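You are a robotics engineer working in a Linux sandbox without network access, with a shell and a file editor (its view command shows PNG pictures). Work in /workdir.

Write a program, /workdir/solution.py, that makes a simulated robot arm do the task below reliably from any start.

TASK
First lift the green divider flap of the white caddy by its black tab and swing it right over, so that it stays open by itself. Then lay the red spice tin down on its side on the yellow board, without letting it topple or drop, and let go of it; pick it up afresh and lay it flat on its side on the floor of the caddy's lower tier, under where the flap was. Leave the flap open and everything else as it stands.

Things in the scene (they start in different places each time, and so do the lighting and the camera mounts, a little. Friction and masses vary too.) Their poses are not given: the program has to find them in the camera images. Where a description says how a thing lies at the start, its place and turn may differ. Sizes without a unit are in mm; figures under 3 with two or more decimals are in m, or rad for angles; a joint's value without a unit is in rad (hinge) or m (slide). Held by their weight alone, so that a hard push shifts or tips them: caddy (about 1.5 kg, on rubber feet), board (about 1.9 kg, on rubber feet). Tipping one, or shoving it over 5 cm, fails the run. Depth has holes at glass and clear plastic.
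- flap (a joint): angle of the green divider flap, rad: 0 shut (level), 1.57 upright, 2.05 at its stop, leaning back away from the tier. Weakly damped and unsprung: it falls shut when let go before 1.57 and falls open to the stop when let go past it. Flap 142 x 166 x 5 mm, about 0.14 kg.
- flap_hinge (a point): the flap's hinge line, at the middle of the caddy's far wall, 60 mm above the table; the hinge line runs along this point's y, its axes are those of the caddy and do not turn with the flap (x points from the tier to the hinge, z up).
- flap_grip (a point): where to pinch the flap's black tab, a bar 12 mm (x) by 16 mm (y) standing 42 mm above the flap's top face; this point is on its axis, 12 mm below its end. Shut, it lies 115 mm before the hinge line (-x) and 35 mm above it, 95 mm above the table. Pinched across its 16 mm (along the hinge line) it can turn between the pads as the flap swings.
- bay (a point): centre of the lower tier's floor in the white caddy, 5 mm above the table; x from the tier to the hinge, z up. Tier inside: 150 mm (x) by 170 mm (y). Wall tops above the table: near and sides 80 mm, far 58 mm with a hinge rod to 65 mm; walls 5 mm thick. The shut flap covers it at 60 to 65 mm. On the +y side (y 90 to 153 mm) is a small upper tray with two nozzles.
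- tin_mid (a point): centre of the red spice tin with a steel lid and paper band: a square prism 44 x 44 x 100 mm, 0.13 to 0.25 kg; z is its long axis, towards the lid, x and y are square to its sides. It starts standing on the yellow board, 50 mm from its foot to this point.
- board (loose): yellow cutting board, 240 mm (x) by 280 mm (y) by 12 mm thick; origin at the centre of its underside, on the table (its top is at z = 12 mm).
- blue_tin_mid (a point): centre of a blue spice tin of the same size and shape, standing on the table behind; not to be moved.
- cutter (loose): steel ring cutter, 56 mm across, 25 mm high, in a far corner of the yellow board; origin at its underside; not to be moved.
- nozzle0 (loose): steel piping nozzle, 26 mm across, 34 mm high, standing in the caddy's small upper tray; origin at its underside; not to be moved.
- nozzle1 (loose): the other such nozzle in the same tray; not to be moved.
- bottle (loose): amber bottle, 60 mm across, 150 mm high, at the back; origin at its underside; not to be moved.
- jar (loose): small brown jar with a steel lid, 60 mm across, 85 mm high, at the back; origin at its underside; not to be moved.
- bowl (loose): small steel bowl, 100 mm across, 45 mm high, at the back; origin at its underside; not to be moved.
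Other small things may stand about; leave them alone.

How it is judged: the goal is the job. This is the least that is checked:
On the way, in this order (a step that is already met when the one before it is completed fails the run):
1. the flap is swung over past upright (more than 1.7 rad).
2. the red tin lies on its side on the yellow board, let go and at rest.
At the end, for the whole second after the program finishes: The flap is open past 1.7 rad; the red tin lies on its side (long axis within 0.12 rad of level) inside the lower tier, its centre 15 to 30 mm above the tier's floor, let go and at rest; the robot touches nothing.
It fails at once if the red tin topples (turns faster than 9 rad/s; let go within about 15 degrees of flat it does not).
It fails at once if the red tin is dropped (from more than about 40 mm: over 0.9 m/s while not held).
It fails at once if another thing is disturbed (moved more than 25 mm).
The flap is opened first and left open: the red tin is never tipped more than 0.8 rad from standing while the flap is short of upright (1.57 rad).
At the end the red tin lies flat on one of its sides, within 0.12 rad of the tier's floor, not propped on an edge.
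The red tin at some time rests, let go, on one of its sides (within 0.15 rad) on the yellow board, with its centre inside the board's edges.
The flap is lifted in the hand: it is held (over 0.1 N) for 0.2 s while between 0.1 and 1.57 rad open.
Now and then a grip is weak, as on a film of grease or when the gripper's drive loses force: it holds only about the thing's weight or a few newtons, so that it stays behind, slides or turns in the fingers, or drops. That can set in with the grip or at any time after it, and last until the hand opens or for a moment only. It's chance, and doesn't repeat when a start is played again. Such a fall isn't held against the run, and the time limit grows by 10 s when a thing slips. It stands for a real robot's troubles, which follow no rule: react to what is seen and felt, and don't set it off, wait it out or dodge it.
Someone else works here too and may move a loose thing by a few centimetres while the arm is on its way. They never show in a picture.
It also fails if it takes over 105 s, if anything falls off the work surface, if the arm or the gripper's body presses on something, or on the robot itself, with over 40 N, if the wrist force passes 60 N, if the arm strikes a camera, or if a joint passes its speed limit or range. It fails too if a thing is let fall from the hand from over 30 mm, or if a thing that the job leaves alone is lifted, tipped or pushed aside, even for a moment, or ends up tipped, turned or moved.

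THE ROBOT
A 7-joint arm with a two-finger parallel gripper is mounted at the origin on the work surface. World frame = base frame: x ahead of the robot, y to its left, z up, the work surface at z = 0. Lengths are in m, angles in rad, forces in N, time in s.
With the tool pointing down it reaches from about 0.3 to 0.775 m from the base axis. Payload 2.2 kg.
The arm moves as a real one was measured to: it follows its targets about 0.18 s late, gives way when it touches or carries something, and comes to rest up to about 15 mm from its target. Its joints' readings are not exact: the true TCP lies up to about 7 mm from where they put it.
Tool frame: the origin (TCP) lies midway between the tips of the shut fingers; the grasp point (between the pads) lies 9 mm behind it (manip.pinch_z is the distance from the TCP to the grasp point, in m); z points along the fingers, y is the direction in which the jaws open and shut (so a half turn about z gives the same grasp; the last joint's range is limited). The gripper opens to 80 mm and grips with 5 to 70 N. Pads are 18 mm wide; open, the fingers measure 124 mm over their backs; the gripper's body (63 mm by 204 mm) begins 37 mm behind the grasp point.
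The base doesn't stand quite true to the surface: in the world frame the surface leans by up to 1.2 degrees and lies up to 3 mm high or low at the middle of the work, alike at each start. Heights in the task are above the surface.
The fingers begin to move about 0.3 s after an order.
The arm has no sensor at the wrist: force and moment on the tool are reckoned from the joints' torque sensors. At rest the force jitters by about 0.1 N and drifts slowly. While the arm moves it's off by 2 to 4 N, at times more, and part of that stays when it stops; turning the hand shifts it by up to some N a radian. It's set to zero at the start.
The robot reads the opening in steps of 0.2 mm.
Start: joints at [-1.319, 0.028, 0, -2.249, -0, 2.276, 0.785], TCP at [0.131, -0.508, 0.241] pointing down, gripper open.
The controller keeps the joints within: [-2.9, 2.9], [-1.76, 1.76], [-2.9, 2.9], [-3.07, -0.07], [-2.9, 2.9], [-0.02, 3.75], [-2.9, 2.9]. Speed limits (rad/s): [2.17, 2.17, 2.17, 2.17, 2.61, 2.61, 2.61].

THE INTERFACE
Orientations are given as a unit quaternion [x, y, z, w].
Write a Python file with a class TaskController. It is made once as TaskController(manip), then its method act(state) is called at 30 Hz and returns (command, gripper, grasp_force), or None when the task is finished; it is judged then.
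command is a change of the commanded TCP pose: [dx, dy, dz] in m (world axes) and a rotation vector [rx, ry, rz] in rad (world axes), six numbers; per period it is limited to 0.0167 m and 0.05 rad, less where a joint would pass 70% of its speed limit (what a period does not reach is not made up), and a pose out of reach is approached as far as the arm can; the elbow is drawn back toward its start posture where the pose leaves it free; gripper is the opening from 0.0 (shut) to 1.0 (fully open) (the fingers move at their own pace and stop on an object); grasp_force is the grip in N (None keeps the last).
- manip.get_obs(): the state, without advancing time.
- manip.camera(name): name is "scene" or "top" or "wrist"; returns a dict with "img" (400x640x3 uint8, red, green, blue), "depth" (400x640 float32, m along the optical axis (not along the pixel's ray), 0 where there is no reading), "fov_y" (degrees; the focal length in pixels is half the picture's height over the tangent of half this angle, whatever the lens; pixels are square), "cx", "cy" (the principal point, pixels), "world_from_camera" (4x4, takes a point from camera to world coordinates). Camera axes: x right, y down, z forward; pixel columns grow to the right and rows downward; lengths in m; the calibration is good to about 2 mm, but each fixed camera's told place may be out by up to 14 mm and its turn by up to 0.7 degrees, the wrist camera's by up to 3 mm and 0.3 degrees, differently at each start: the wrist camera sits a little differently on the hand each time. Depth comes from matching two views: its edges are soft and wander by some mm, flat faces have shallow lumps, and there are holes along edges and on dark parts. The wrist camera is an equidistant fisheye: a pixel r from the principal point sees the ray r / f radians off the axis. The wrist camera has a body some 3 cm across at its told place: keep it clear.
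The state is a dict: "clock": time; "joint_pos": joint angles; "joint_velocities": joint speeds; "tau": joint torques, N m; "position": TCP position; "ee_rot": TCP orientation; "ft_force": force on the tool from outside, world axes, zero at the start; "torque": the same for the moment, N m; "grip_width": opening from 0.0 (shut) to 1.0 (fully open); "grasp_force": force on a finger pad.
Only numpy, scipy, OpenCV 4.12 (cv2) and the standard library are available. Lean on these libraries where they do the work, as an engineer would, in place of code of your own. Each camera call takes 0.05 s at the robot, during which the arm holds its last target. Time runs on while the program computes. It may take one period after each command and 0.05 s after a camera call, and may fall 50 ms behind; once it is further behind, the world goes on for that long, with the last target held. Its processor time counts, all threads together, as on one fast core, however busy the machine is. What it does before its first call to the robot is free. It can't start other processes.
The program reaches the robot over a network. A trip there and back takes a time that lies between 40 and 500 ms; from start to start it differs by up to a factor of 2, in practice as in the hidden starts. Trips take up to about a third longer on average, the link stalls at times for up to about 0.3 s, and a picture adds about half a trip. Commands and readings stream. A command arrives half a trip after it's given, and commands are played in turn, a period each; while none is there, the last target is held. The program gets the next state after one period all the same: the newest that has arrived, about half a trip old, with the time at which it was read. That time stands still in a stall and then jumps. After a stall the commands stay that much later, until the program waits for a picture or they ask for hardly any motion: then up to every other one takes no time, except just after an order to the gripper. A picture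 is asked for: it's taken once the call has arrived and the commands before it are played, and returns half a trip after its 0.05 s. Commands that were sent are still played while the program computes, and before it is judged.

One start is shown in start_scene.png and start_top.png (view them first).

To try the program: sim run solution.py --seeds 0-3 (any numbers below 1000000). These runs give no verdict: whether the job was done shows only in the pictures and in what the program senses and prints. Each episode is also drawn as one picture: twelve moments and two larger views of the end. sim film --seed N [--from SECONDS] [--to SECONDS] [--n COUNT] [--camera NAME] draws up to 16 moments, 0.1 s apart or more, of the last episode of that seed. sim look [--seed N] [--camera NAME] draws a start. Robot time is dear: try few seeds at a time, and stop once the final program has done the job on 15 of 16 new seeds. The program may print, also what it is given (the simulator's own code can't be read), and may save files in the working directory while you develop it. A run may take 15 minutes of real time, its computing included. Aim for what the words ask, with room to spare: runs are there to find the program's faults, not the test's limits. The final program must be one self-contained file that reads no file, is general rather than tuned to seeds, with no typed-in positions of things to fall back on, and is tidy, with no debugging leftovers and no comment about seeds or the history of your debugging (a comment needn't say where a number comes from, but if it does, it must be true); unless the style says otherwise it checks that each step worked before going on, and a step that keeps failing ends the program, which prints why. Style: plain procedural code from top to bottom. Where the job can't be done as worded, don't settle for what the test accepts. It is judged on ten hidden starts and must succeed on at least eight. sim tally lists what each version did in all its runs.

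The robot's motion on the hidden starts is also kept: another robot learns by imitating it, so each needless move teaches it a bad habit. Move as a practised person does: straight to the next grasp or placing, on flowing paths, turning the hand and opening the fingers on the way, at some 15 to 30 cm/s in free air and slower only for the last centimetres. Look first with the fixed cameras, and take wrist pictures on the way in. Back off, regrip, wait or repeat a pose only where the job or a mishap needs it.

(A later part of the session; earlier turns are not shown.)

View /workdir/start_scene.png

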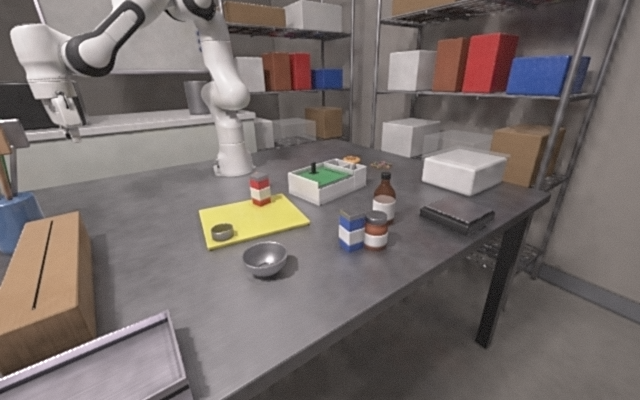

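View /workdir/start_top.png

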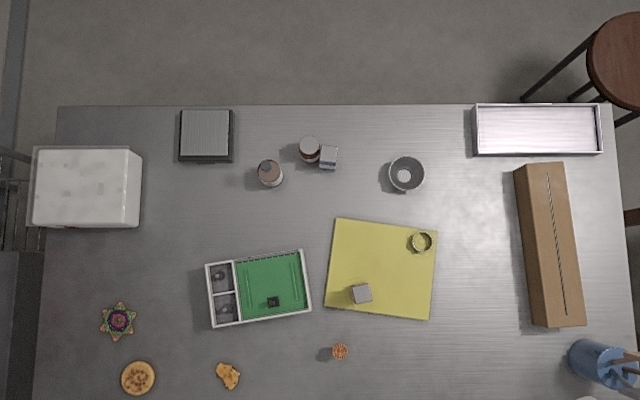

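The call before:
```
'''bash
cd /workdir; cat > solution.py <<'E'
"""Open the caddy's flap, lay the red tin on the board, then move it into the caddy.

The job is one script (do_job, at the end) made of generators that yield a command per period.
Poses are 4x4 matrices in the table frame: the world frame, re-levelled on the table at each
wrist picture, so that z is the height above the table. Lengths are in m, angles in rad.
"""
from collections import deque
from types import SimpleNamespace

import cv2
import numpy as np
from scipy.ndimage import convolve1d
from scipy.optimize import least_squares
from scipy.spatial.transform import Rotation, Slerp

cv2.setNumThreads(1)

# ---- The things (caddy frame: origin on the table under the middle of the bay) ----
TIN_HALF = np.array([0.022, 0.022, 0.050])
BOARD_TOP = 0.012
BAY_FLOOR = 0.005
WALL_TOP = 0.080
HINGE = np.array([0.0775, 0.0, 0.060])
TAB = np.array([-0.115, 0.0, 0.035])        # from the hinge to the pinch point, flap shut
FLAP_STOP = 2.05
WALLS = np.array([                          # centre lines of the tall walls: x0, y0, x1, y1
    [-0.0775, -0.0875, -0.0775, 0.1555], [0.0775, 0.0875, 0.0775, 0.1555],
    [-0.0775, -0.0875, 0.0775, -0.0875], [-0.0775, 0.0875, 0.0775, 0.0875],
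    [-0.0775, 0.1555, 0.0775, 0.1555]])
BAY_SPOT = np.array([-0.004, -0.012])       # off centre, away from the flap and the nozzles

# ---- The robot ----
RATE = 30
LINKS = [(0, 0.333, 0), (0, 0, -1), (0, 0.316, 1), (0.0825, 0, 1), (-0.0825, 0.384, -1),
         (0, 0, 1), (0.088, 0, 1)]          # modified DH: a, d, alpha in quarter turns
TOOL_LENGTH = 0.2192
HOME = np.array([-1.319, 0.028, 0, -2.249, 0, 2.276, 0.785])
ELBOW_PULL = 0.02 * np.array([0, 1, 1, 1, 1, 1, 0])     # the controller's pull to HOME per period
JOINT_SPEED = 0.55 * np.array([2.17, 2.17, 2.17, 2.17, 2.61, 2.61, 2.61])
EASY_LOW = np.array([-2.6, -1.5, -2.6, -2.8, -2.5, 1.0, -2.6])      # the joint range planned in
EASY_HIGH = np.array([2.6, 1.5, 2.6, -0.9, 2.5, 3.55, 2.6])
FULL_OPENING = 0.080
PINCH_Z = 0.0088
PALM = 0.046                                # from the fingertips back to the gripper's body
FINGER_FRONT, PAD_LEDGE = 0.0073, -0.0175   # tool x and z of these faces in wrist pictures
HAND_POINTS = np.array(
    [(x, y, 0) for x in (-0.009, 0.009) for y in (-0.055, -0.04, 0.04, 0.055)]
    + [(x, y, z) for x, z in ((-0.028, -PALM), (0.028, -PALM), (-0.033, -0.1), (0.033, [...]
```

View /workdir/pics/d.png

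```text
data/start_0_885.pkl [ 0.5737 -0.2205] 0.06 [0.515  0.2765] 0.95 0.098 0.013 [-0.5528 -1.7488  1.8252]
    swing 0.15 [-0.29  0.89  0.02 -1.11 -0.07  1.85  0.47] 0.01916027069091797
    grasp [-0.62  0.78] [ 0.06  0.75  0.29 -1.67  0.44  1.87  1.49] 0.01247715950012207
    lay [0.5475 0.1525] [ 0.84 -0.79] [-0.76  0.94  0.77 -2.44 -0.3   3.57 -0.12] 0.024673938751220703
    regrasp 0.84 [ 0.18  0.53  0.09 -2.14 -0.09  2.66  0.28]
data/start_1_884.pkl [ 0.617  -0.1294] 0.08 [0.6033 0.3298] 0.25 0.096 0.012 [0.6654 0.4233 1.4733]
    swing 0.0 [-0.19  0.83  0.05 -1.23 -0.04  2.06  0.56] 0.01334381103515625
    grasp [-1.32  0.78] [-0.01  0.82  0.42 -1.67  0.7   2.34  1.87] 0.012189865112304688
    lay [0.5025 0.3925] [ 0.08 -0.79] [ 1.62  1.02 -0.8  -2.22  0.17  3.44  1.78] 0.022968053817749023
    regrasp 0.08 [ 0.72  0.67 -0.06 -1.86  0.06  2.53  1.33]
data/start_2_883.pkl [0.5891 0.1821] -0.25 [ 0.4355 -0.1554] 1.39 0.079 0.012 [ 1.7955 -1.9393  0.8197]
    swing 0.0 [ 0.16  0.73  0.06 -1.4  -0.05  2.13  1.27] 0.011121511459350586
    grasp [-0.18  0.78] [-0.26  0.6  -0.05 -1.87 -0.06  1.69  0.69] 0.010946512222290039
    lay [ 0.6075 -0.0575] [ 1.32 -0.79] [-0.71  0.78  0.45 -1.89  0.71  2.37 -1.49] 0.023461341857910156
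    regrasp 1.32 [-0.06  0.61 -0.04 -1.97  0.04  2.58 -0.66]
data/start_3_882.pkl [0.4922 0.1565] -0.29 [ 0.504  -0.2864] 1.56 0.099 0.015 [ 1.1648 -2.7973  1.7272]
    swing 0.5 [ 0.02  0.81  0.14 -1.27  0.1   1.62  1.18] 0.01300048828125
    grasp [-0.01  0.65] [-0.33  0.79 -0.13 -1.5  -0.17  1.69  0.42] 0.011129140853881836
    lay [ 0.6075 -0.1175] [ 0.5  -0.92] [-1.39  1.22  0.99 -2.27 -0.06  3.38 -0.63] 0.02066349983215332
    regrasp 0.5 [-0.23  0.63  0.04 -1.94 -0.04  2.57  0.12]
data/start_4_1438.pkl [0.4612 0.1852] -0.26 [ 0.409 -0.151] 1.17 0.093 0.013 [-0.7685 -1.6783  0.1543]
    swing 0.5 [ 0.06  0.72  0.15 -1.43  0.11  1.69  1.2 ] 0.01776719093322754
    grasp [-0.4   0.78] [-0.36  0.54 -0.   -1.97  0.02  1.73  0.8 ] 0.016433000564575195
    lay [ 0.5175 -0.1475] [ 1.31 -0.79] [-0.88  0.67  0.38 -2.04  0.7   2.28 -1.65] 0.027887821197509766
    regrasp 1.31 [-0.23  0.47 -0.04 -2.25  0.04  2.71 -0.84]
data/start_5_1441.pkl [ 0.4251 -0.2374] -0.13 [0.5309 0.1734] 1.24 0.095 0.013 [-2.1664 -2.3396  0.2131]
Traceback (most recent call last):
  File "/workdir/off.py", line 27, in <module>
    plan(rb,w)
    ~~~~^^^^^^
  File "/workdir/off.py", line 18, in plan
    w.tin=sp; h,l,f=S.plan_grasp(rb,w); out.append(('regrasp',S.hand_heading(h).round(2),goto(rb,h)))
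                    ~~~~~~~~~~~~^^^^^^
  File "/workdir/solution.py", line 746, in plan_grasp
    raise GiveUp("there is no room to grasp the tin")
solution.GiveUp: there is no room to grasp the tin
```

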